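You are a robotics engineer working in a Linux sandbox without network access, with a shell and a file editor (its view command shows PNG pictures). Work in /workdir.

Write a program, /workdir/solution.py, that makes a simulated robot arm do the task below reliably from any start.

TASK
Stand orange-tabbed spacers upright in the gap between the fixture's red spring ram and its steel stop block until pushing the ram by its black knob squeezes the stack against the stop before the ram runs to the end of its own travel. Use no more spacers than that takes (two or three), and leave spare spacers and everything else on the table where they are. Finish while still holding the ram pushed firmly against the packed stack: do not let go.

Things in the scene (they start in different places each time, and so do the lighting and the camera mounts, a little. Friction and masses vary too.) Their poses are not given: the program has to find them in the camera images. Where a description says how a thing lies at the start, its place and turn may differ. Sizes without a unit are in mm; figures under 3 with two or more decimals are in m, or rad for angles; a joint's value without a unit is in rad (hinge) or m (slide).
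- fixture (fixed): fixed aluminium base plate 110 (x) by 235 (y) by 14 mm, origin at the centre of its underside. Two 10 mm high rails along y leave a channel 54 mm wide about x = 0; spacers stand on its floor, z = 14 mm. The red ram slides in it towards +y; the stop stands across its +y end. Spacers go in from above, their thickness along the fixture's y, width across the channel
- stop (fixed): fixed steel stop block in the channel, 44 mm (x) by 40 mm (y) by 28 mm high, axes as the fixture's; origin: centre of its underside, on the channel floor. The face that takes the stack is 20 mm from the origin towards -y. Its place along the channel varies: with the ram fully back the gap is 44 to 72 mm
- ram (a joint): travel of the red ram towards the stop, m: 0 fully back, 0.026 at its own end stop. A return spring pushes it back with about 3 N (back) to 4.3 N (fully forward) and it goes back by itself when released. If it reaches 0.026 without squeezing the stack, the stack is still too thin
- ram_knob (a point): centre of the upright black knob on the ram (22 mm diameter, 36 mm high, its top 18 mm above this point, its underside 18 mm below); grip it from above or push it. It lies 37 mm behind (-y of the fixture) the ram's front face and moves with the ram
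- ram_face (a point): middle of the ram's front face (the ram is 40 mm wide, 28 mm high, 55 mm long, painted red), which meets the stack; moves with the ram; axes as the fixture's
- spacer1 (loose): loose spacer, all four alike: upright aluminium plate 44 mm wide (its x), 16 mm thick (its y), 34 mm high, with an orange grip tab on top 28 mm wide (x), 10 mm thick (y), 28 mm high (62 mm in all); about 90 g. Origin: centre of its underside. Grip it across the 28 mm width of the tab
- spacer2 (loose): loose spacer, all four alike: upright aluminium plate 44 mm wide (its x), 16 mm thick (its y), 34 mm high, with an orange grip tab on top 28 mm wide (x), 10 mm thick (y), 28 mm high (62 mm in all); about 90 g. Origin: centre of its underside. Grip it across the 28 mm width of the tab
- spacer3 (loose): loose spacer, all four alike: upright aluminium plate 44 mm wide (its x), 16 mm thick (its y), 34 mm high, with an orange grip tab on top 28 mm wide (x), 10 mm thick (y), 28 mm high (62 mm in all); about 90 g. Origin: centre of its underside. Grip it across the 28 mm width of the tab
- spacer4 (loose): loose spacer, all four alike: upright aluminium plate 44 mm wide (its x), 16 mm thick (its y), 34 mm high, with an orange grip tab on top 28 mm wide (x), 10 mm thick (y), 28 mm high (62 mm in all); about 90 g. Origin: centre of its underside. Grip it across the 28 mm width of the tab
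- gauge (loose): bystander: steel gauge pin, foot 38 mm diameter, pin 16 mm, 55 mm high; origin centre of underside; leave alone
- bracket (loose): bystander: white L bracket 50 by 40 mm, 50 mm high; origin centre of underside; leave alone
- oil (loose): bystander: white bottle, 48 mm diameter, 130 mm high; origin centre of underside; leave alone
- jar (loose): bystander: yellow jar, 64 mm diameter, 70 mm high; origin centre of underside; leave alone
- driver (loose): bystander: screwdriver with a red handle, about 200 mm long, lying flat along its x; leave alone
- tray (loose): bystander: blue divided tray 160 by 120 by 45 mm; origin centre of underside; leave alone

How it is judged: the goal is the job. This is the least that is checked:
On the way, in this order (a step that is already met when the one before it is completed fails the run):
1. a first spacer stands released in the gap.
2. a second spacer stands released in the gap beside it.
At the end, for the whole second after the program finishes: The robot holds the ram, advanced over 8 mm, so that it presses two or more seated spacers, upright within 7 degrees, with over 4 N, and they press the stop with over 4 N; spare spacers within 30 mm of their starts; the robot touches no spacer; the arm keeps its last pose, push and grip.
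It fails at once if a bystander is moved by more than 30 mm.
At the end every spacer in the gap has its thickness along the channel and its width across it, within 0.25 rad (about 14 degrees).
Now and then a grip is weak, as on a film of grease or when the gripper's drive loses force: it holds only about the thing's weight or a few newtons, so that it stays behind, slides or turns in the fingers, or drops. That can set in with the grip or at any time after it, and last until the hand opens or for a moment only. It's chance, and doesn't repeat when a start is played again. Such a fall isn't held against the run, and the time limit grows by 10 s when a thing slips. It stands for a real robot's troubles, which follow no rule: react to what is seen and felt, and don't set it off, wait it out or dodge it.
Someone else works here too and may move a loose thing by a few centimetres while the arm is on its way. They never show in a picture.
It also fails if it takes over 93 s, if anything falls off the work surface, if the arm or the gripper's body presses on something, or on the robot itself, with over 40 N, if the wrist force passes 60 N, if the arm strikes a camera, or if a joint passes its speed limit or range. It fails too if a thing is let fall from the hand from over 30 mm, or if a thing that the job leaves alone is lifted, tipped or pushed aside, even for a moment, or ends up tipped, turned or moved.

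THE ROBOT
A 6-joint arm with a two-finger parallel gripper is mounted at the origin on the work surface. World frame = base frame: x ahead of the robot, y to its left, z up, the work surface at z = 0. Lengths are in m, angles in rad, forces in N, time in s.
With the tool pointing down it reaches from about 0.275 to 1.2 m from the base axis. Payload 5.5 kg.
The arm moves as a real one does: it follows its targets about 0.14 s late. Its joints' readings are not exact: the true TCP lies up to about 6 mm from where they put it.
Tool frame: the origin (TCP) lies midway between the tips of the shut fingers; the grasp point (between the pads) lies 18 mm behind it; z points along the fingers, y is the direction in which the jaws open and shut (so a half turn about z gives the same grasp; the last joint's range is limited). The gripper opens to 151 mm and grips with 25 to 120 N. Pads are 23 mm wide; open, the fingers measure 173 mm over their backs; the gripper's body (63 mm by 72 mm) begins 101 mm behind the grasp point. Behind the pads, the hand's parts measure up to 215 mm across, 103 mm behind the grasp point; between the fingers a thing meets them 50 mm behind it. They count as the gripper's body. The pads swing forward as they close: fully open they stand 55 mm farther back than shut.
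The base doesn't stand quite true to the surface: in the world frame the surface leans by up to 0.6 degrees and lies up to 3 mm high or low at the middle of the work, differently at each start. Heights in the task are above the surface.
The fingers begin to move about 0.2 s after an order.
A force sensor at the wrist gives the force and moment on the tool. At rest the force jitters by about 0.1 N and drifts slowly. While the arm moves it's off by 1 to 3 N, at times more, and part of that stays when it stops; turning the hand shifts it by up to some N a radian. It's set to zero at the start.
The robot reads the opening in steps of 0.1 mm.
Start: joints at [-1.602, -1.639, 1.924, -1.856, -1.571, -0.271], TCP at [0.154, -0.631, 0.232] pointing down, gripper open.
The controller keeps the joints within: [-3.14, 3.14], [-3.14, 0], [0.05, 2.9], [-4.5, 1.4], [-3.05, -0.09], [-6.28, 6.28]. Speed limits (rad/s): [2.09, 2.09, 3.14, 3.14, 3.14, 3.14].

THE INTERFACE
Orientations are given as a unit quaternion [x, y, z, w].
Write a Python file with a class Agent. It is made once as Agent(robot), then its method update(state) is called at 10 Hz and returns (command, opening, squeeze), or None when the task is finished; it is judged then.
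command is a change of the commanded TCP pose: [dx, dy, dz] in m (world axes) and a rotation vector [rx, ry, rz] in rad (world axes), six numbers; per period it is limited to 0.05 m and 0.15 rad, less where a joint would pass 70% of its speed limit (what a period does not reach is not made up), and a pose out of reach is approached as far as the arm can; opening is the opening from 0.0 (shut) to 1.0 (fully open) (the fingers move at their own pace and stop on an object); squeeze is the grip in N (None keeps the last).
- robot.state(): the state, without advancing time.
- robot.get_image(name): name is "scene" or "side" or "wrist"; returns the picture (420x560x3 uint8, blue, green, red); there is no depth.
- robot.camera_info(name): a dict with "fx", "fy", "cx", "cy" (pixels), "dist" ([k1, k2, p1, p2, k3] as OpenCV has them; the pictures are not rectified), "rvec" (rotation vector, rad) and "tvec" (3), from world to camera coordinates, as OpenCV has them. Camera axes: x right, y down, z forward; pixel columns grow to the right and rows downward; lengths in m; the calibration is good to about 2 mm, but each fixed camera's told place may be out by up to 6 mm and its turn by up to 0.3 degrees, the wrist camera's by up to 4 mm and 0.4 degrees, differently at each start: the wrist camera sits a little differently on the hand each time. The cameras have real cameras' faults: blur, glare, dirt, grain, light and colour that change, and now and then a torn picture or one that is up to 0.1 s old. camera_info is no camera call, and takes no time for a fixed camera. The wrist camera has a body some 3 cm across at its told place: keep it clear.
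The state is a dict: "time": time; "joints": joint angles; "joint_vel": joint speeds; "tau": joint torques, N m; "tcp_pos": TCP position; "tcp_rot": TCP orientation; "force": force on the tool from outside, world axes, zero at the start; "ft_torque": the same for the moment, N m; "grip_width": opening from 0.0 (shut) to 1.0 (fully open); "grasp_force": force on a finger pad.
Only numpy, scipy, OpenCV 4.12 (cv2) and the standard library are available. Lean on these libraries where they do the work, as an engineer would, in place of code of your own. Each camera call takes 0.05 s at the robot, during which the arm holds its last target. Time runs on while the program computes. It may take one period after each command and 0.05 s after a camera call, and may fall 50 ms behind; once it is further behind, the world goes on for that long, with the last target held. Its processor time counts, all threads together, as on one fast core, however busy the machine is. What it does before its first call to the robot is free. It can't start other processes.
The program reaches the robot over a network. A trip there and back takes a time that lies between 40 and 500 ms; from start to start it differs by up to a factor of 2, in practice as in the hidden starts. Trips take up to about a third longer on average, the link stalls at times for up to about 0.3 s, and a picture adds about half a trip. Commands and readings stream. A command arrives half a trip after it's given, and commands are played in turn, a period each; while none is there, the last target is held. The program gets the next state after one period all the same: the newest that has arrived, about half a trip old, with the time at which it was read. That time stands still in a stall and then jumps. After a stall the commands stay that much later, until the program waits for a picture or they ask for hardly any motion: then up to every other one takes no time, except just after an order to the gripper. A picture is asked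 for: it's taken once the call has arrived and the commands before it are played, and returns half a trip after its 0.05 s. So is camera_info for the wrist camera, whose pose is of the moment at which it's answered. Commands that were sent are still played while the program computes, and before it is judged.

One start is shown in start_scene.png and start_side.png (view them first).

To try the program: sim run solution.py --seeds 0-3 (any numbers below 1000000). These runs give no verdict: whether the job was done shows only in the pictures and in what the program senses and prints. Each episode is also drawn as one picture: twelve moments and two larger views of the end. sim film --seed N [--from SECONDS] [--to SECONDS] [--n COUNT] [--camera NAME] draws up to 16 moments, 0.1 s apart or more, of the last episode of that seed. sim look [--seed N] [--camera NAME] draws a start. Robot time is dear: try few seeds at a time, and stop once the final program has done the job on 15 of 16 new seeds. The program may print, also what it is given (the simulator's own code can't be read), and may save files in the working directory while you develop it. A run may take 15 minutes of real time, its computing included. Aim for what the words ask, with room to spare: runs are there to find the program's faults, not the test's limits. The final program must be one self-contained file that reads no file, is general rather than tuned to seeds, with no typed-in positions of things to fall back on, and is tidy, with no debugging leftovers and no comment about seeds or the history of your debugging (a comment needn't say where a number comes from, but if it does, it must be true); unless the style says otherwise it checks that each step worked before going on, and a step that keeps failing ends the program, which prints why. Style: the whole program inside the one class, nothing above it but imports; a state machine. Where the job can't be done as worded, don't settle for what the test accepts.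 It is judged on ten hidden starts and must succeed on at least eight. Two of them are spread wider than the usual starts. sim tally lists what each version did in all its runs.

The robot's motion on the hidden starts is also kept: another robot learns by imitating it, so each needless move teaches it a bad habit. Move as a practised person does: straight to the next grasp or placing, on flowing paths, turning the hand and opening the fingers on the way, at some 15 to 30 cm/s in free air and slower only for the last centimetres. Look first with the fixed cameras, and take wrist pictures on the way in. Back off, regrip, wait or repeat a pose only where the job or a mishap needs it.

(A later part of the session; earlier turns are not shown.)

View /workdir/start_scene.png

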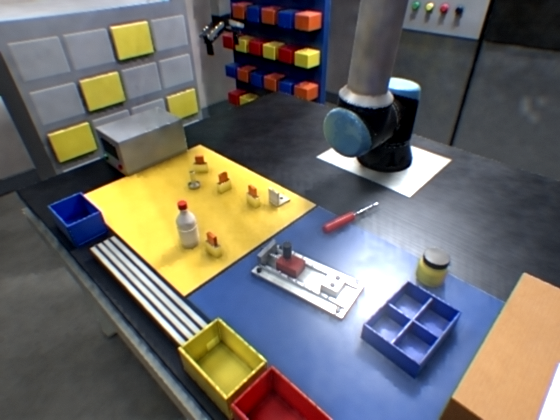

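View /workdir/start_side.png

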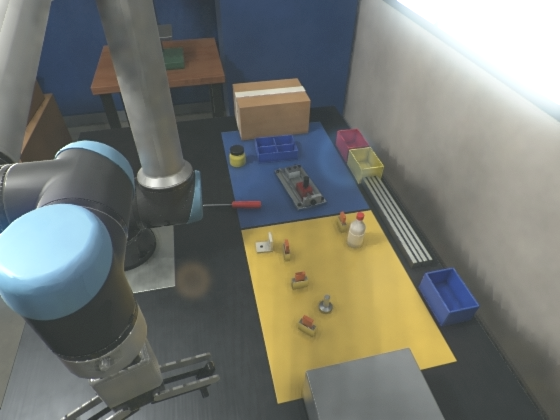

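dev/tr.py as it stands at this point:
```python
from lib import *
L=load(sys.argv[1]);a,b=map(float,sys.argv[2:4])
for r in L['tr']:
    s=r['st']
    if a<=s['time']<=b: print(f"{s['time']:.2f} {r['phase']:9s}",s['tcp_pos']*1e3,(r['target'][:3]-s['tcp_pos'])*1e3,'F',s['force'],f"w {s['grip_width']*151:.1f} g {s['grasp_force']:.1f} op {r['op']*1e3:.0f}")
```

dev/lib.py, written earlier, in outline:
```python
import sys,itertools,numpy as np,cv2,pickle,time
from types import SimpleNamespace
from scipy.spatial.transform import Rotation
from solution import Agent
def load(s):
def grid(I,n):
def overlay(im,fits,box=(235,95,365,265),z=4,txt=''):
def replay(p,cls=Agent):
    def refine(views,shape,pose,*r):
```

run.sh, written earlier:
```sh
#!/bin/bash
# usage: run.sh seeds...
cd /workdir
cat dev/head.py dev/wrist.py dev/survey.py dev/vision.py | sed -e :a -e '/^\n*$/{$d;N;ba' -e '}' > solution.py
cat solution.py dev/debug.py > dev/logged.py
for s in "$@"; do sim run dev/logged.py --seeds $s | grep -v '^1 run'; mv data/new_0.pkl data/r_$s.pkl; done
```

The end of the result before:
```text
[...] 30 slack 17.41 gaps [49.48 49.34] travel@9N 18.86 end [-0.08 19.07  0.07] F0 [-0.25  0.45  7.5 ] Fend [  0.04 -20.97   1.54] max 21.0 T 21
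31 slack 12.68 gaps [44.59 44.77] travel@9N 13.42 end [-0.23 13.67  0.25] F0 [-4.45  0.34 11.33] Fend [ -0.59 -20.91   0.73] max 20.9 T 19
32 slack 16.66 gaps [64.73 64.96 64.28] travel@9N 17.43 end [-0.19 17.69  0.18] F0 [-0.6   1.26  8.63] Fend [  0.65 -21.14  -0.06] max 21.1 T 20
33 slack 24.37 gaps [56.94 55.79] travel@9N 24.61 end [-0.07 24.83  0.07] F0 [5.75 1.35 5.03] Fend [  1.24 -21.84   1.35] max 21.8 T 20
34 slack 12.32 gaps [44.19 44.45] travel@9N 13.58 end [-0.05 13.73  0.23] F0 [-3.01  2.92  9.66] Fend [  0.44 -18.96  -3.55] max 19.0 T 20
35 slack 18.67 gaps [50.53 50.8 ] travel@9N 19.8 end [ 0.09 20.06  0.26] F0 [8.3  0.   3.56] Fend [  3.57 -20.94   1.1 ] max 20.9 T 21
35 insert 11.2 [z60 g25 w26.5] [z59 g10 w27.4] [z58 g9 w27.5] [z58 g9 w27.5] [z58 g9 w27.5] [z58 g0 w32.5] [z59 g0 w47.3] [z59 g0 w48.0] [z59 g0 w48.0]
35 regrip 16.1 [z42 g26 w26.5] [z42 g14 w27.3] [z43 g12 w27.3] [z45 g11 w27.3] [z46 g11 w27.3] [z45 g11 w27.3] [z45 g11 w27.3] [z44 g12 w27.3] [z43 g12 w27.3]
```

```bash
cd /workdir/dev; python3 tr.py 32 28.2 30.4; python3 tr.py 32 19.5 21; python3 - <<'E'
from lib import *
I=[]
for s in (31,34,32,30,23,6):
    L=load(s);k=len(L['pics'])-1;p=L['pics'][k];F=[f for f in L['fits'] if f['pic']==k and f['name']=='spacer_shape']
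    I.append(overlay(p['im'],F,(255,130,345,240),4,f'{s} {k}'))
cv2.imwrite('../pics/a.png',grid(I,3))
E
```

View /workdir/pics/a.png

```text
28.21 insert    [508.5  61.8 123.8] [ -0.1   3.5 -40. ] F [0.3 1.  0.1] w 26.6 g 25.1 op 0
28.31 insert    [508.7  64.2 110.6] [ -0.3   1.1 -37. ] F [ 0.5  0.9 -0.3] w 26.6 g 25.1 op 0
28.41 insert    [508.6  65.   96.7] [ -0.3   0.4 -29.6] F [-0.3  0.8 -0.5] w 26.6 g 25.1 op 0
28.51 insert    [508.4  65.2  84.1] [ -0.1   0.2 -19.8] F [ 0.7  0.7 -1. ] w 26.6 g 25.1 op 0
28.61 insert    [508.2  65.4  74.4] [  0.1   0.1 -11. ] F [ 0.4  0.4 -1.2] w 26.6 g 25.1 op 0
28.71 insert    [508.1  65.4  68.1] [ 0.2 -0.  -5.8] F [ 0.6  0.4 -1.5] w 26.6 g 25.1 op 0
28.75 insert    [508.1  65.5  66.5] [ 0.2 -0.  -5.2] F [ 0.5  0.3 -1.1] w 26.6 g 25.1 op 0
28.75 insert    [508.1  65.5  66.5] [ 0.2 -0.  -5.2] F [ 0.5  0.3 -1.1] w 26.6 g 25.1 op 0
29.01 insert    [508.2  65.5  62.5] [ 0.1 -0.  -2.2] F [ 0.2  0.2 -0.7] w 26.6 g 25.1 op 0
29.11 insert    [508.2  65.4  62.3] [ 0.1 -0.  -3. ] F [ 0.   0.2 -0.4] w 26.6 g 25.1 op 0
29.21 insert    [508.3  65.4  61.8] [ 0.  -0.  -3.5] F [ 0.1  0.1 -0.6] w 26.6 g 25.1 op 0
29.31 insert    [508.2  65.4  60.9] [ 0.1 -0.  -3.6] F [ 0.4  0.4 -0.3] w 26.6 g 25.1 op 0
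29.41 insert    [508.2  65.4  60. ] [ 0.1 -0.  -3.6] F [ 0.1  0.3 -0.5] w 26.6 g 25.1 op 0
29.51 insert    [508.2  65.4  59. ] [ 0.1 -0.  -3.6] F [ 0.1  0.4 -0.6] w 26.6 g 25.1 op 0
29.61 insert    [508.2  65.4  58. ] [ 0.1 -0.  -3.6] F [ 0.2  0.5 -0.5] w 26.6 g 25.1 op 0
29.71 insert    [508.2  65.4  57. ] [ 0.1 -0.  -3.6] F [0.1 0.4 0.5] w 26.6 g 25.2 op 0
29.81 insert    [509.   65.3  56.7] [-0.7  0.1  0. ] F [-4.1  1.2 19.9] w 26.6 g 27.3 op 0
29.91 insert    [509.9  65.1  56.5] [-1.6  0.3  0.2] F [-6.7  1.5 33.8] w 26.6 g 28.9 op 48
30.01 insert    [510.7  64.9  56.4] [-2.4  0.5  0.3] F [-8.7  1.8 42.7] w 26.6 g 29.9 op 48
30.11 insert    [510.2  65.   56.8] [-1.9  0.4 -0.1] F [2.  0.2 8.7] w 26.6 g 26.1 op 48
30.21 insert    [509.   65.3  56.9] [-0.7  0.2 -0.2] F [1.  0.2 3.1] w 26.6 g 25.5 op 48
30.31 insert    [508.4  65.4  56.7] [-0.1  0.  -0. ] F [0.2 0.4 0.2] w 35.5 g 0.0 op 48
19.52 insert    [510.9  87.9  63.5] [ 0.2  0.  -3. ] F [ 0.1  0.4 -1.1] w 26.6 g 25.5 op 0
19.62 insert    [510.9  87.9  62.5] [ 0.1 -0.  -3. ] F [ 0.3  0.3 -0.8] w 26.6 g 25.5 op 0
19.73 insert    [510.9  87.9  61.4] [ 0.1 -0.  -2.9] F [ 0.1  0.1 -0.9] w 26.6 g 25.5 op 0
19.82 insert    [510.9  87.9  60.5] [ 0.1 -0.  -3. ] F [-0.3  0.3 -0.9] w 26.6 g 25.5 op 0
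19.93 insert    [510.9  87.9  59.4] [ 0.1 -0.  -2.9] F [-0.   0.3 -0.5] w 26.6 g 25.5 op 0
20.02 insert    [510.9  87.9  58.4] [ 0.1 -0.  -2.9] F [-0.   0.4 -0.9] w 26.6 g 25.5 op 0
20.12 insert    [510.9  87.9  57.4] [ 0.1 -0.  -2.9] F [ 0.2  0.4 -1. ] w 26.6 g 25.5 op 0
20.23 insert    [510.9  87.9  56.4] [ 0.1 -0.  -2.9] F [-0.2  0.6 -0.9] w 26.6 g 25.5 op 0
20.32 insert    [511.2  87.9  55.6] [-0.1  0.   0. ] F [-0.9  0.4  3.6] w 26.6 g 26.5 op 0
20.43 insert    [511.2  87.9  54.6] [-0.2  0.   1. ] F [-0.7  0.2  3.4] w 26.6 g 27.3 op 48
20.52 insert    [511.1  87.9  54.5] [-0.1  0.   1.1] F [-0.3  0.2 -1. ] w 26.6 g 26.9 op 48
20.52 insert    [511.1  87.9  54.5] [-0.1  0.   1.1] F [-0.3  0.2 -1. ] w 26.6 g 26.9 op 48
20.52 insert    [511.1  87.9  54.5] [-0.1  0.   1.1] F [-0.3  0.2 -1. ] w 26.6 g 26.9 op 48
20.82 approach  [511.   87.9  55.6] [-0.  -0.   1.8] F [-0.1  0.4  0.3] w 46.9 g 0.0 op 48
20.93 approach  [511.   87.9  55.6] [-0.  -0.2  6.1] F [-0.   0.3  0.2] w 48.0 g 0.0 op 48
```

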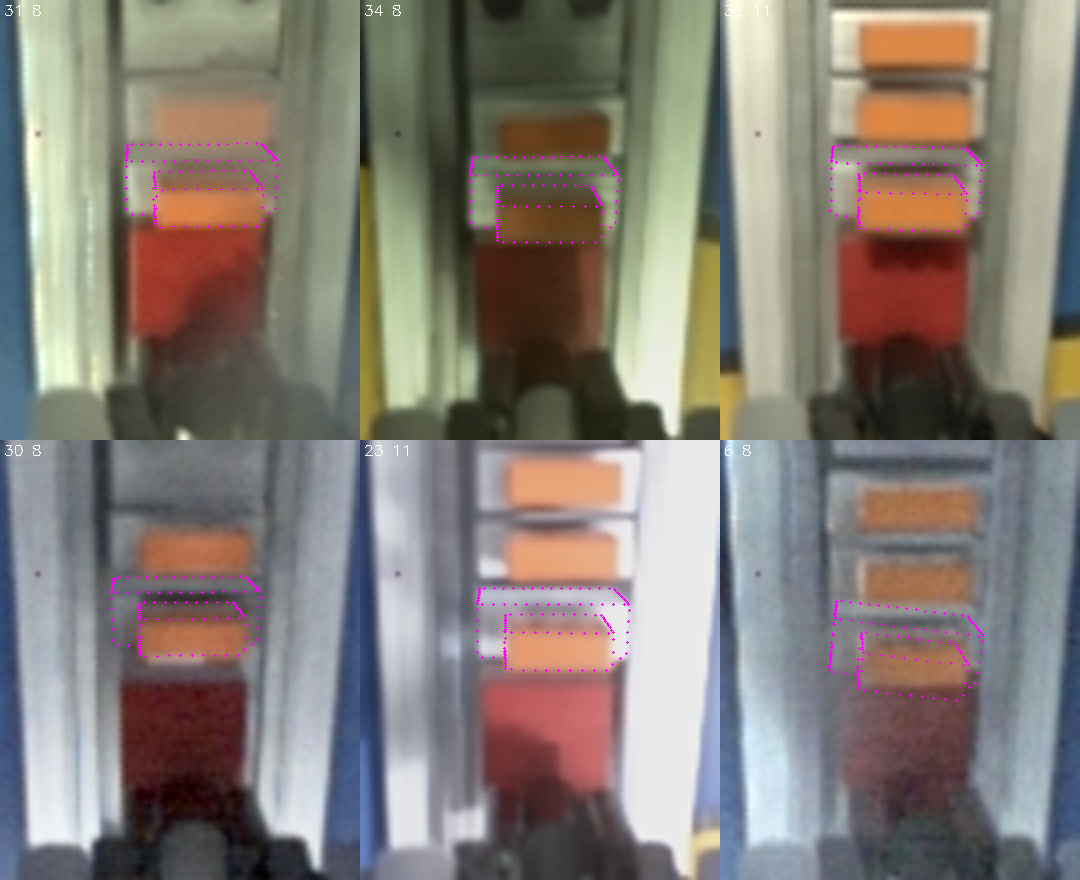

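```bash
cd /workdir; cat dev/run.sh; cat solution.py
```

```bash
cd /workdir; sim tally; cat dev/ed.py
```

```text
#!/bin/bash
# usage: run.sh seeds...
cd /workdir
cat dev/head.py dev/wrist.py dev/survey.py dev/vision.py | sed -e :a -e '/^\n*$/{$d;N;ba' -e '}' > solution.py
cat solution.py dev/debug.py > dev/logged.py
for s in "$@"; do sim run dev/logged.py --seeds $s | grep -v '^1 run'; mv data/new_0.pkl data/r_$s.pkl; done
import itertools
from types import SimpleNamespace

import cv2
import numpy as np
from scipy import interpolate, ndimage
from scipy.spatial.transform import Rotation


class Agent:
    """Packs spacers between a fixture's ram and stop, then holds the ram against the stack.

    survey -> (approach -> grasp -> carry -> insert) for each spacer -> take_knob -> push.
    After a slip: regrip, or find_lost -> pick_fallen -> stand_up, and on with approach.

    A pose is [x, y, z, tilt about own x, tilt about own y, yaw, slide]. The hand's frame has x along
    the jaws, y towards the wrist camera and z up, so it lines up with a spacer's and the fixture's.
    """

    PERIOD = 0.1
    FLOOR = 0.014          # channel floor above the fixture's origin
    RAM_FACE = -0.016      # y of the ram's face in the fixture's frame, fully back
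    RAM_TRAVEL = 0.026
    THICKNESS = 0.016      # of a spacer
    TAB = np.array([0, 0, 0.048])   # centre of a spacer's tab
    GRIP_HEIGHT = 0.043    # finger tips above a gripped spacer's underside
    GRIP_LEAD = 0.003      # a tab sits this far forward in the pads, which keeps them off its neighbour
    HOVER = 0.090          # finger tips above a spacer's underside for the last look at it
    CARRY = 0.100          # a carried spacer's underside above the table; clears the knob
    STROKE = 0.151
    OPEN = 0.048
    LIGHT_GRIP, FIRM_GRIP = 25.0, 60.0
    PUSH = 20.0            # force on the ram at the end
    EDGE_NOISE = 0.7       # pixels
    SCALE = np.array([1, 1, 1, 0.22, 0.22, 0.22, 1])   # metres of path that a radian of turn counts for
    FIXED = ("scene", "side")
    HAND_TO_TOOL = Rotation.from_matrix([[0, 1, 0], [1, 0, 0], [0, 0, -1]])

    def __init__(self, robot):
        self.robot = robot
        self.build_shapes()
        self.states = {state.__name__: state for state in (
            self.survey, self.approach, self.grasp, self.carry, self.insert, self.take_knob, self.push,
            self.regrip, self.find_lost, self.pick_fallen, self.stand_up)}
        self.steps = self.survey()
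        self.troubles = {}
        self.now = None           # latest robot state
        self.target = None        # commanded pose of the hand
        self.opening, self.squeeze = self.STROKE, self.LIGHT_GRIP
        self.gripped = 0.0        # width at which the fingers last stopped
        self.grip_force = 0.0     # and the force with which they did
        self.rest = None          # force reading before the knob is gripped
        self.mount = None         # the wrist camera in the hand's frame
        self.pad_fits = []        # where it sees the pads
        self.seen_from = {}       # where each fixed camera puts the fixture
        self.fixture = None
        self.gaps = []            # the wrist camera's measurements of the gap
        self.too_thin = False     # two spacers have proved not to be enough
        self.tall = []            # places of things taller than the usual carrying height
        self.loose = []           # spacers on the table
        self.stack = []           # spacers in the gap, in the fixture's frame, from the stop backwards
        self.spacer = None        # the one being fetched
        self.home = None          # where it stood on the table
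        self.held = None          # its pose in the hand's frame
        self.unsure = False       # the grip has been disturbed, so that pose is less certain
        self.lying = None         # its shape, turned so that it has tipped about x, once it has fallen

    def update(self, state):
        """Each state is a generator that yields commands and returns the next state's name, or None."""
        self.now = state
        while self.steps is not None:
            try:
                return next(self.steps)
            except StopIteration as end:
                self.steps = self.states[end.value]() if end.value else None
        return None

    def retry(self, trouble, state, limit=3):
        """The state in which to go on, or None once the same trouble has come up too often."""
        self.troubles[trouble] = self.troubles.get(trouble, 0) + 1
        if self.troubles[trouble] > limit:
            print(f"Giving up: {trouble}.")
            return None
        print(f"{self.now['time']:.1f} s: {trouble}; next: {state}.")
        return state

    # ------------------------------------------------------------------ the job

    def survey(self):
        """Find the fixture, the spacers and the tall bottle with the fixed cameras."""
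        if self.target is None:
            self.target = self.hand_pose()
            self.read_mount()
        views = [self.fixed_view(name) for name in self.FIXED]
        if self.fixture is None and not self.find_fixture(views):
            yield self.command()
            return self.retry("the fixture is not in sight", "survey")
        self.tall = self.tall or self.find_caps(views)
        self.loose = self.find_spacers(views) or self.find_spacers(views[:1]) or self.find_spacers(views[1:])
        if not self.loose:
            yield self.command()
            return self.retry("no standing spacer is in sight", "survey")
        return "approach"

    def approach(self):
        """Go above the handiest spacer and measure it with the wrist camera."""
        if self.spacer is None:
            if not self.loose:
                return "survey"
            self.spacer = self.loose.pop(int(np.argmin([self.effort(spacer) for spacer in self.loose])))
            self.spacer[2] = self.fixture[2]
        self.spacer[5] = self.nearest_yaw(self.spacer[5])
        self.opening, self.squeeze = self.OPEN, self.LIGHT_GRIP
        hover = self.beside(self.spacer, -0.008, self.HOVER)
        yield from self.fly(hover, hover[2] + 0.02)
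        for _ in range(2):
            seen = self.locate_spacer((yield from self.look()), self.spacer)
            if seen is not None:
                break
        else:
            self.spacer = None
            return self.retry("a spacer is not where it was seen", "survey", 4)
        far = self.apart(seen, self.spacer) > 0.05 or abs(seen[5] - self.spacer[5]) > 0.6
        self.loose = [other for other in self.loose if self.apart(other, seen) > 0.03]
        self.spacer = seen
        if not self.on_fixture(seen):
            self.home = seen.copy()
        return self.retry("the spacer has moved", "approach", 4) if far else "grasp"

    def grasp(self):
        """Lower the open fingers around the tab and shut them."""
        # The arm's readings and the wrist camera are about equally unsure of the table's height.
        goal = self.beside(self.spacer, -self.GRIP_LEAD, self.GRIP_HEIGHT - self.fixture[2] / 2)
        over = self.beside(goal, 0, 0.034)
        if (yield from self.follow([over, goal], 0.12, 0.010, self.guard(6.0))):
            yield self.halt()
            yield from self.follow([over], 0.2)
            return self.retry("the fingers met something on the way down", "approach")
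        if not (yield from self.shut(0.028)):
            yield from self.release()
            return self.retry("the fingers did not shut on the tab", "approach")
        self.held = np.r_[0, self.local(goal, self.spacer[:3])[1:], np.zeros(4)]
        return "carry"

    def carry(self):
        """Bring the spacer over the ram, and measure it, the fixture and the stack in one picture."""
        start, table = self.target.copy(), self.fixture[2]
        goal = self.beside(self.fixture, -0.025, self.CARRY - self.held[2])

        def left_behind():
            return self.weak() and self.now["tcp_pos"][2] < start[2] + 0.012 < goal[2] - 0.03

        if (yield from self.fly(goal, goal[2], lambda: self.dropped() or left_behind())):
            if self.dropped():
                return self.retry("the spacer slipped out of the fingers", "find_lost", 4)
            return self.retry("the grip is weak", "regrip", 6)
        for least in (0.65, 0.55, 0.4):
            view = yield from self.look()
            if self.dropped():
                return self.retry("the spacer slipped out of the fingers", "find_lost", 4)
            if self.locate_fixture(view, least):
                break
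        else:
            print("Giving up: the wrist camera cannot make out the fixture.")
            return None
        # The wrist camera fixes the spacer's line of sight; its height along it comes from the table's.
        sight = view.eye - self.held[:3] - self.TAB
        sight = np.r_[0, sight[1:] / sight[2], np.zeros(4)]
        self.held = expected = self.held + (self.fixture[2] - table) * sight
        seen = self.locate_held(view, self.fixed_view("scene"))
        slide, swing = (expected - self.held)[2:4]
        self.unsure |= not seen or self.disturbed() or not -0.008 < slide < 0.004 or abs(swing) > 0.1
        if not self.unsure:
            self.held = self.held + 0.6 * slide * sight
            self.held[3] = 0
        self.locate_stack(view)
        if abs(self.held[3]) > 0.55 or self.disturbed() and not seen:
            return self.retry("the spacer has turned in the fingers", "stand_up")
        return "insert"

    def insert(self):
        """Lower the spacer into the free part of the gap, closing up to the stack, and let go on the floor."""
        front = self.stack[-1][1] - self.THICKNESS / 2 if self.stack else self.RAM_FACE + self.fixture[6]
        room = front - self.RAM_FACE - self.THICKNESS
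        last = len(self.stack) + 1 >= self.needed()
        entry = front - self.THICKNESS / 2 - min(room / 2, 0.006)
        slot = entry if last else front - self.THICKNESS / 2 - 0.002

        def holding_at(y, height):
            return self.holding(self.beside(self.fixture, y, self.FLOOR + height))

        above = holding_at(entry, self.CARRY - self.FLOOR - 0.008)
        height = yield from self.set_down(above, holding_at(entry, 0.036), holding_at(slot, 0))
        if self.dropped():
            return self.retry("the spacer slipped out of the fingers", "find_lost", 4)
        if height > 0.008:
            yield from self.follow([np.r_[self.target[:2], above[2:]]], 0.15)
            self.unsure = True
            trouble = "the spacer met something above the channel floor"
            return self.retry(trouble, "stand_up" if self.troubles.get(trouble) == 1 else "carry")
        yield from self.release()
        self.stack.append(np.array([0, slot, self.FLOOR, 0, 0, 0, 0]))
        self.spacer = None
        return "take_knob" if last else "approach"

    def take_knob(self):
        """Slide the open fingers back to the knob, grip it, and check the stack from there."""
        goal = self.beside(self.fixture, self.RAM_FACE - 0.037, 0.060 - self.fixture[2] / 2)
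        self.opening, self.squeeze = self.OPEN, self.FIRM_GRIP
        if self.target[2] > goal[2] + 0.02:
            yield from self.fly(self.beside(goal, 0, 0.04), goal[2] + 0.05)
        yield from self.follow([goal], 0.15)
        yield from self.settle()
        self.rest = self.now["force"].copy()
        if not (yield from self.shut(0.022)) or self.weak():
            yield from self.release()
            return self.retry("the fingers have no firm grip on the knob", "take_knob")
        if any(self.locate_stack(self.wrist_view()) for _ in range(2)):
            return "push"
        yield from self.release()
        self.spacer = self.beside(self.fixture, *self.stack.pop()[1:3])
        return self.retry("the last spacer is not standing in the gap", "find_lost", 2)

    def push(self):
        """Advance the ram until it presses firmly, giving way to sideways and upward forces.
        How far it went tells whether it met the stack or its own end stop."""
        start = self.hand_pose()
        slack = min(self.fixture[6] - len(self.stack) * self.THICKNESS, self.RAM_TRAVEL)
        step, firm, travel = 0.0, 0, 0.0
        for _ in range(80):
            force = Rotation.from_euler("z", -start[5]).apply(self.now["force"] - self.rest)
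            travel = self.local(start, self.now["tcp_pos"])[1]
            firm = firm + 1 if -force[1] > 0.8 * self.PUSH else 0
            if firm == 5 or self.weak() or self.dropped() or travel > slack + 0.004:
                break
            if -force[1] < 0.4 * self.PUSH:
                step = min(step + 0.0015, max(0.4 * (slack - self.local(start, self.target[:3])[1]), 0.0005), 0.004)
            else:
                step = 2e-5 * (self.PUSH + force[1])
            give = 2e-5 * (force - force.clip(-1.5, 1.5))
            yield from self.step_to(np.r_[self.place(self.target, [give[0], step, give[2]]), self.target[3:]])
        slipped = firm < 5 or self.weak() or travel > self.RAM_TRAVEL + 0.0015
        at_end = travel > self.RAM_TRAVEL + 0.0002
        if not slipped and not at_end and travel > slack - 0.003:
            print(f"Done: {len(self.stack)} spacers squeezed, ram at {travel * 1e3:.1f} mm, pushed with {-force[1]:.0f} N.")
            return None
        if slipped or at_end and (self.disturbed() or len(self.stack) > 2 or slack < self.RAM_TRAVEL - 0.0025):
            yield from self.release()
            return self.retry("the knob slipped in the fingers", "take_knob")
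        yield from self.follow([start], 0.06)
        yield from self.release()
        if not at_end:
            return self.retry("the ram stopped short of a packed stack", "take_knob", 2)
        self.too_thin = True
        for count, spacer in enumerate(reversed(self.stack)):
            spacer[1] = self.RAM_FACE + self.RAM_TRAVEL + (count + 0.5) * self.THICKNESS
        return self.retry("the ram ran to its end, so the stack is too thin", "approach", 1)

    # ------------------------------------------------------------------ after a slip

    def regrip(self):
        """Put back a spacer that has barely left the table, and grip it afresh."""
        grip, held = self.holding(self.spacer), self.held
        yield self.command(np.r_[grip[:2], (self.target[2] + self.now["tcp_pos"][2]) / 2, grip[3:]])
        yield from self.settle()
        touched = self.guard(2.5)
        yield from self.creep(grip, 0.010, lambda: self.dropped() or touched())
        if self.dropped():
            return "find_lost"
        yield self.halt()
        yield from self.release()
        yield from self.follow([grip], 0.05)
        if not (yield from self.shut(0.028)):
            return "find_lost"
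        self.held = held
        return "carry"

    def find_lost(self):
        """Look around where the spacer was lost, and choose what to do by how it lies."""
        lost = self.hand_pose() if self.held is not None else self.spacer
        self.opening, self.held = self.OPEN, None
< truncated lines 288-790 >
... grid)
            distance = np.linalg.norm(grid - view.eye, axis=2)[self.sample(view.hidden, pixels, 1) == 0].mean()
            near, far = (cv2.GaussianBlur(view.redness, (0, 0), k * size * view.matrix[0, 0] / distance) for k in (1, 3))
            score = score * cv2.dilate(self.sample((near - far) * (view.hidden == 0), pixels), reach).clip(0)
            redness.append(cv2.dilate(self.sample(view.redness, pixels), np.ones((7, 7))))
        score = cv2.GaussianBlur(score, (0, 0), 1.0)
        peaks = (score == cv2.dilate(score, np.ones((9, 9)))) & (score > 0)
        order = np.argsort(-score[peaks])
        return list(zip(grid[peaks][order], np.dstack(redness)[peaks][order]))

    def find_fixture(self, views):
        """Find the fixture around its red ram, and shift the views to agree on it."""
        ram = np.array([0, self.RAM_FACE - 0.0275, 0])
        pose, score = None, 0.33
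        for place in [place for place, redness in self.spots(views, 0.012, 0.035, 0.008) if redness.max() > 0.65][:6]:
            fit, scores = self.search(views, self.frame_shape, np.r_[place[:2] - ram[:2], np.zeros(5)],
                                      np.arange(-np.pi, np.pi, 0.08), 0.018, 0.003, 0.006, ram)
            if scores.mean() > score:
                pose, score = fit, scores.mean()
            if score > 0.45:
                break
        if pose is None:
            return False
        fits = []
        for view in views:
            fit, _ = self.search([view], self.frame_shape, pose, pose[5] + np.arange(-0.06, 0.07, 0.02), 0.012, 0.0015)
            fits.append(self.refine([view], self.frame_shape, fit, (0.005, 0.005, 0, 0, 0, 0.03, 0))[0])
        self.fixture = np.r_[np.mean(fits, 0)[:6], self.find_gap(views, fits)]
        for name, view, fit in zip(self.FIXED, views, fits):
            self.seen_from[name] = fit[:3]
            view.eye = view.eye + self.fixture[:3] - fit[:3]
        return True

    def find_gap(self, views, poses):
        """Slide the stop block along the channel to where it matches best."""
        gaps = np.arange(0.038, 0.080, 0.0005)
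        middle = [np.r_[pose[:6], gaps.mean()] for pose in poses]
        scores = sum(self.match(view, self.stop_shape, pose, np.outer(gaps - pose[6], self.place(pose, [0, 1, 0]) - pose[:3]))
                     for view, pose in zip(views, middle))
        return gaps[scores.argmax()]

    def find_caps(self, views):
        """The bottle's cap, as a list of at most one place: the strongest red spot at its height over a white body."""
        for place, _ in self.spots(views, 0.006, 0.123, 0.004)[:4]:
            body = place - np.outer([0.04, 0.055, 0.07, 0.085], [0, 0, 1])
            colours = np.vstack([self.sample(view.image, self.project(view, body)[None])[0] for view in views])
            if np.mean(colours.min(1) / (colours.max(1) + 1)) > 0.66:
                return [place]
        return []

    def find_spacers(self, views):
        """Poses of the spacers that stand on the table."""
        fits, least = [], 0.43 if len(views) > 1 else 0.5
        for place in [place for place, redness in self.spots(views, 0.005, 0.05, 0.004) if redness.max() < 0.8][:16]:
            if not self.on_fixture(place) and sum(score > 0.48 for score, _ in fits) + len(self.stack) < 4:
                pose, scores = self.search(views, self.spacer_shape, np.r_[place[:2], self.fixture[2], np.zeros(4)],
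                                           np.arange(0, np.pi, np.pi / 15), 0.014, 0.002, 0.002)
                if all(score < scores.mean() for score, other in fits if self.apart(pose, other) < 0.04):
                    fits = [fit for fit in fits if self.apart(pose, fit[1]) >= 0.04] + [(scores.mean(), pose)]
        return [pose for score, pose in sorted(fits, key=lambda fit: -fit[0])[:4 - len(self.stack)] if score > least]

    # ------------------------------------------------------------------ shapes

    @staticmethod
    def outline(boxes, discs, step):
        """Edge samples of a shape made of boxes (low corner, high corner, painted, slides) and dark
        level discs (centre, radius, slides). Parts that slide move along y with a pose's last entry."""
        axes, rows = np.eye(3), []
        for low, high, painted, slides in boxes:
            low, high = np.array(low, float), np.array(high, float)
            for i, j, k in ((0, 1, 2), (1, 2, 0), (2, 0, 1)):
                count = max(2, round((high[i] - low[i]) / step))
                for a, b, u in itertools.product((-1, 1), (-1, 1), (np.arange(count) + 0.5) / count):
                    point = (low + high + (high - low) * ((2 * u - 1) * axes[i] + a * axes[j] + b * axes[k])) / 2
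                    rows.append((point, axes[i], a * axes[j], b * axes[k], painted, False, slides))
        for centre, radius, slides in discs:
            for angle in np.linspace(0, 2 * np.pi, 12, endpoint=False):
                out = np.array([np.cos(angle), np.sin(angle), 0])
                rows.append((centre + radius * out, np.cross(axes[2], out), axes[2], out, False, True, slides))
        names = ("points", "along", "face_a", "face_b", "painted", "dark", "slides")
        return SimpleNamespace(boxes=boxes, **{n: np.array(c) for n, c in zip(names, zip(*rows))})

    @staticmethod
    def place(pose, points):
        """World positions of a thing's points; pose = x, y, z, tilt about own x, about own y, yaw, slide."""
        return Rotation.from_euler("xyz", pose[3:6]).apply(points) + pose[:3]

    @staticmethod
    def local(pose, points):
        """World points in a thing's own frame."""
        return Rotation.from_euler("xyz", pose[3:6]).apply(points - pose[:3], inverse=True)

    def about(self, pose, pivot, angles):
        """The pose with other angles and a point of the thing left where it is."""
        return np.r_[self.place(pose, pivot) - Rotation.from_euler("xyz", angles).apply(pivot), angles, pose[6]]

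    @staticmethod
    def apart(a, b):
        return np.hypot(*(a[:2] - b[:2]))

    @staticmethod
    def corners(low, high):
        return np.array(list(itertools.product(*zip(low, high))))

    # ------------------------------------------------------------------ pictures

    @staticmethod
    def make_view(picture, lens, turn, eye):
        """An undistorted picture with its feature maps; turn maps camera to world axes."""
        matrix = np.array([[lens["fx"], 0, lens["cx"]], [0, lens["fy"], lens["cy"]], [0, 0, 1]])
        if np.any(lens["dist"]):
            picture = cv2.undistort(picture, matrix, np.asarray(lens["dist"]))
        image = cv2.GaussianBlur(picture.astype(np.float32), (0, 0), 0.6)
        blue, green, red = cv2.split(cv2.GaussianBlur(image, (0, 0), 0.6))
        redness = np.maximum(red - np.maximum(green, blue), 0) / (np.maximum(red - np.minimum(green, blue), 0.4 * red) + 12)

        def slopes(a):
            return [cv2.Sobel(a, cv2.CV_32F, dx, 1 - dx, scale=1 / 8) for dx in (1, 0)]

        gx, gy = slopes(image)
        mean = np.full((1, 3), 1 / 3)
        xx, xy, yy = (cv2.transform(p, mean) for p in (gx * gx, gx * gy, gy * gy))
        floor = 2.0 * np.sqrt(np.median((xx + yy)[::4, ::4])) + 0.02 * cv2.blur(cv2.transform(image, mean), (15, 15)) + 0.3
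        energy = xx + yy + floor ** 2
        rx, ry = slopes(redness)
        size = np.sqrt(rx * rx + ry * ry + 0.04 ** 2)
        return SimpleNamespace(matrix=matrix, turn=turn, eye=eye, image=image, redness=redness, gx=gx, gy=gy, floor=floor,
                               features=cv2.merge([(xx - yy) / energy, 2 * xy / energy, rx / size, ry / size]),
                               hidden=np.zeros(redness.shape, np.uint8))

    @staticmethod
    def project(view, points):
        rays = (points - view.eye) @ view.turn @ view.matrix.T
        return rays[..., :2] / np.maximum(rays[..., 2:], 1e-3)

    @staticmethod
    def on_level(view, pixel, height):
        """The point at a given height that a pixel looks at."""
        ray = view.turn @ np.linalg.solve(view.matrix, [*pixel, 1])
        return view.eye + ray * (height - view.eye[2]) / ray[2]

    @staticmethod
    def sample(image, pixels, outside=0):
        return cv2.remap(image, pixels.astype(np.float32), None, cv2.INTER_LINEAR, borderValue=outside)

    def masked(self, view, solids):
        """The view with convex solids (world corners) marked as hiding what lies behind them."""
        hidden = view.hidden.copy()
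        for solid in solids:
            cv2.fillConvexPoly(hidden, cv2.convexHull(self.project(view, solid).round().astype(np.int32)), 1)
        return SimpleNamespace(**{**vars(view), "hidden": hidden})

    def seen_edges(self, view, shape, pose):
        """The shape's edge samples that face the camera and are not behind its own parts."""
        turn = Rotation.from_euler("xyz", pose[3:6]).as_matrix()
        slide = np.array([0, pose[6], 0])
        points = shape.points + shape.slides[:, None] * slide
        sight = (view.eye - pose[:3]) @ turn - points
        faces = [np.sum(face * sight, 1) > 0 for face in (shape.face_a, shape.face_b)]
        seen = faces[0] | faces[1]
        for low, high, _, slides in shape.boxes:
            ends = [(np.add(end, slides * slide) + shrink - points) / (sight + 1e-12)
                    for end, shrink in ((low, 1e-4), (high, -1e-4))]
            seen &= np.maximum(np.minimum(*ends).max(1), 0) > np.maximum(*ends).min(1)
        world = points[seen] @ turn.T + pose[:3]
        pixels = self.project(view, world)
        along = self.project(view, world + 1e-3 * shape.along[seen] @ turn.T) - pixels
        length = np.linalg.norm(along, axis=1) + 1e-9
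        normals = along[:, ::-1] * [1, -1] / length[:, None]
        outward = self.project(view, world + 1e-3 * (shape.face_a + shape.face_b)[seen] @ turn.T) - pixels
        rim = self.project(view, world + 1e-3 * shape.face_b[seen] @ turn.T) - pixels
        normals *= np.sign(np.sum(normals * np.where(shape.dark[seen, None], rim, outward), 1, keepdims=True) + 1e-12)
        return SimpleNamespace(index=np.flatnonzero(seen), world=world, pixels=pixels, normals=normals,
                               weight=length / length.max(), dark=shape.dark[seen],
                               painted=(shape.painted & (faces[0] ^ faces[1]))[seen])

    def match(self, view, shape, pose, shifts):
        """How well the shape's edges, and the outline of its paint, match at each shift of a pose."""
        edges = self.seen_edges(view, shape, pose)
        motion = np.stack([self.project(view, edges.world + 1e-3 * axis) - edges.pixels for axis in np.eye(3)])
        pixels = edges.pixels + np.tensordot(shifts * 1e3, motion, 1)
        found = self.sample(view.features, pixels)
        free = (self.sample(view.hidden, pixels, 1) == 0) * edges.weight
        nx, ny = edges.normals.T
        line = found[..., 0] * (nx * nx - ny * ny) + found[..., 1] * 2 * nx * ny
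        paint = -(found[..., 2] * nx + found[..., 3] * ny)
        total = 0
        for score, part in ((line, 1), (paint, edges.painted)):
            total += np.sum(score * free * part, 1) / np.maximum(np.sum(free * part, 1), 0.6 * np.sum(edges.weight * part) + 1e-9)
        return total / 2

    def search(self, views, shape, pose, yaws, reach, step, slack=0.0, pivot=(0, 0, 0), pull=0.0):
        """The best pose on a grid of yaws about a pivot and of level shifts, and its score in each view.
        Slack is how far the views' calibrations may disagree; pull is the score lost per metre of shift."""
        ticks = np.arange(-round(reach / step), round(reach / step) + 1) * step
        shifts = np.array([(x, y, 0) for x in ticks for y in ticks])
        poses = np.array([self.about(pose, pivot, [*pose[3:5], yaw]) for yaw in yaws])
        scores = np.array([[self.match(view, shape, p, shifts) for p in poses] for view in views])
        scores -= pull * np.linalg.norm(shifts, axis=1)
        width = 2 * round(slack / step) + 1
        eased = ndimage.maximum_filter(scores.reshape(len(views), len(yaws), len(ticks), -1), (1, 1, width, width))
        yaw, cell = np.unravel_index(eased.sum(0).argmax(), scores.shape[1:])
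        near = np.abs(shifts - shifts[cell]).max(1) < width * step / 2
        own = np.where(near, scores[:, yaw], -1)
        poses[yaw, :3] += shifts[own.argmax(1)].mean(0)
        return poses[yaw], own.max(1)

    def edge_misses(self, view, shape, pose, reach):
        """For each visible edge sample, how far along its normal the nearest strong picture edge lies."""
        edges = self.seen_edges(view, shape, pose)
        offsets = np.arange(-reach - 0.5, reach + 0.75, 0.5)
        pixels = edges.pixels[:, None] + offsets[:, None] * edges.normals[:, None]
        slope = sum(self.sample(g, pixels) * edges.normals[:, i, None, None] for i, g in enumerate((view.gx, view.gy)))
        strength = np.sqrt(np.mean(slope ** 2, 2)) / (self.sample(view.floor, pixels) + 1e-3)
        strength[edges.dark[:, None] & (slope.sum(2) < 0)] = 0
        left, middle, right = strength[:, :-2], strength[:, 1:-1], strength[:, 2:]
        peaks = middle * (middle > left) * (middle >= right)
        best = (np.arange(len(peaks)), np.argmax(peaks * np.exp(-(offsets[1:-1] / reach) ** 2), 1))
        miss = offsets[1:-1][best[1]] + 0.25 * ((right - left) / np.maximum(2 * middle - left - right, 1e-6))[best].clip(-1, 1)

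        def across(moved):
            points = shape.points[edges.index] + shape.slides[edges.index, None] * [0, moved[6], 0]
            return np.sum((self.project(view, self.place(moved, points)) - edges.pixels) * edges.normals, 1)

        jacobian = np.stack([across(pose + 1e-5 * axis) * 1e5 for axis in np.eye(7)], 1)
        return miss, jacobian, peaks[best], edges.weight, ~self.sample(view.hidden, pixels, 1).any(1)

    def refine(self, views, shape, pose, spread, reaches=(3.0, 2.0, 1.5, 1.5)):
        """Fit a pose to the nearest picture edges, holding each entry to its prior spread.
        Returns the pose and the share of the visible outline that found an edge."""
        spread, drift = np.array(spread), np.zeros(7)
        for reach in reaches:
            parts = [self.edge_misses(view, shape, pose + drift * spread, reach) for view in views]
            miss, jacobian, strength, length, free = (np.concatenate(part) for part in zip(*parts))
            jacobian, change = jacobian * spread, np.zeros(7)
            weight = length * free * strength ** 2 / (strength ** 2 + 1) / self.EDGE_NOISE ** 2
            for _ in range(5):
                trust = weight / (1 + ((miss - jacobian @ change) / (0.3 * reach)) ** 2)
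                change = np.linalg.solve((jacobian.T * trust) @ jacobian + np.eye(7), jacobian.T @ (trust * miss) - drift)
            drift += change
        found = (np.abs(miss - jacobian @ change) < 0.8) & (strength > 0.6)
        return pose + drift * spread, np.sum(length * free * found) / max(np.sum(length * free), 0.25 * length.sum())
```

```text
versions 1-8: 22 runs
version 9, dev/touch.py: 3 runs, on seeds 0-1,4; peak wrist force 61 N, highest fall 0 mm, largest shift of a thing to be left alone 0 mm
version 10, dev/logged.py: 4 runs, on seeds 2-3,6-7; peak wrist force 61 N, highest fall 0 mm, largest shift of a thing to be left alone 0 mm
version 11, dev/inj.py: 1 runs, on seeds 7; peak wrist force 32 N, highest fall 0 mm, largest shift of a thing to be left alone 0 mm
version 12, dev/logged.py: 4 runs, on seeds 20-23; peak wrist force 32 N, highest fall 0 mm, largest shift of a thing to be left alone 0 mm
version 13, dev/inj.py: 1 runs, on seeds 6; peak wrist force 40 N, highest fall 0 mm, largest shift of a thing to be left alone 0 mm
version 14, dev/inj.py: 1 runs, on seeds 22; peak wrist force 56 N, highest fall 110 mm, largest shift of a thing to be left alone 0 mm
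version 15, dev/inj.py: 1 runs, on seeds 20; peak wrist force 64 N, highest fall 46 mm, largest shift of a thing to be left alone 0 mm
version 16, dev/inj.py: 1 runs, on seeds 22; peak wrist force 42 N, highest fall 78 mm, largest shift of a thing to be left alone 0 mm
version 17, dev/inj.py: 1 runs, on seeds 20; peak wrist force 26 N, highest fall 37 mm, largest shift of a thing to be left alone 0 mm
version 18, dev/inj.py: 1 runs, on seeds 20; peak wrist force 40 N, highest fall 56 mm, largest shift of a thing to be left alone 0 mm
version 19, dev/inj.py: 1 runs, on seeds 22; peak wrist force 24 N, highest fall 40 mm, largest shift of a thing to be left alone 0 mm
version 20, dev/logged.py: 6 runs, on seeds 30-35; peak wrist force 42 N, highest fall 0 mm, largest shift of a thing to be left alone 0 mm
The program as it stands hasn't run.
class F:
    def __init__(s,n): s.n=n; s.t=open(n).read()
    def r(s,a,b):
        assert s.t.count(a)>=1,a
        s.t=s.t.replace(a,b); return s
    def between(s,a,b,new):
        i=s.t.index(a); j=s.t.index(b,i) if b else len(s.t); s.t=s.t[:i]+new+s.t[j:]; return s
    def w(s): open(s.n,'w').write(s.t)
```

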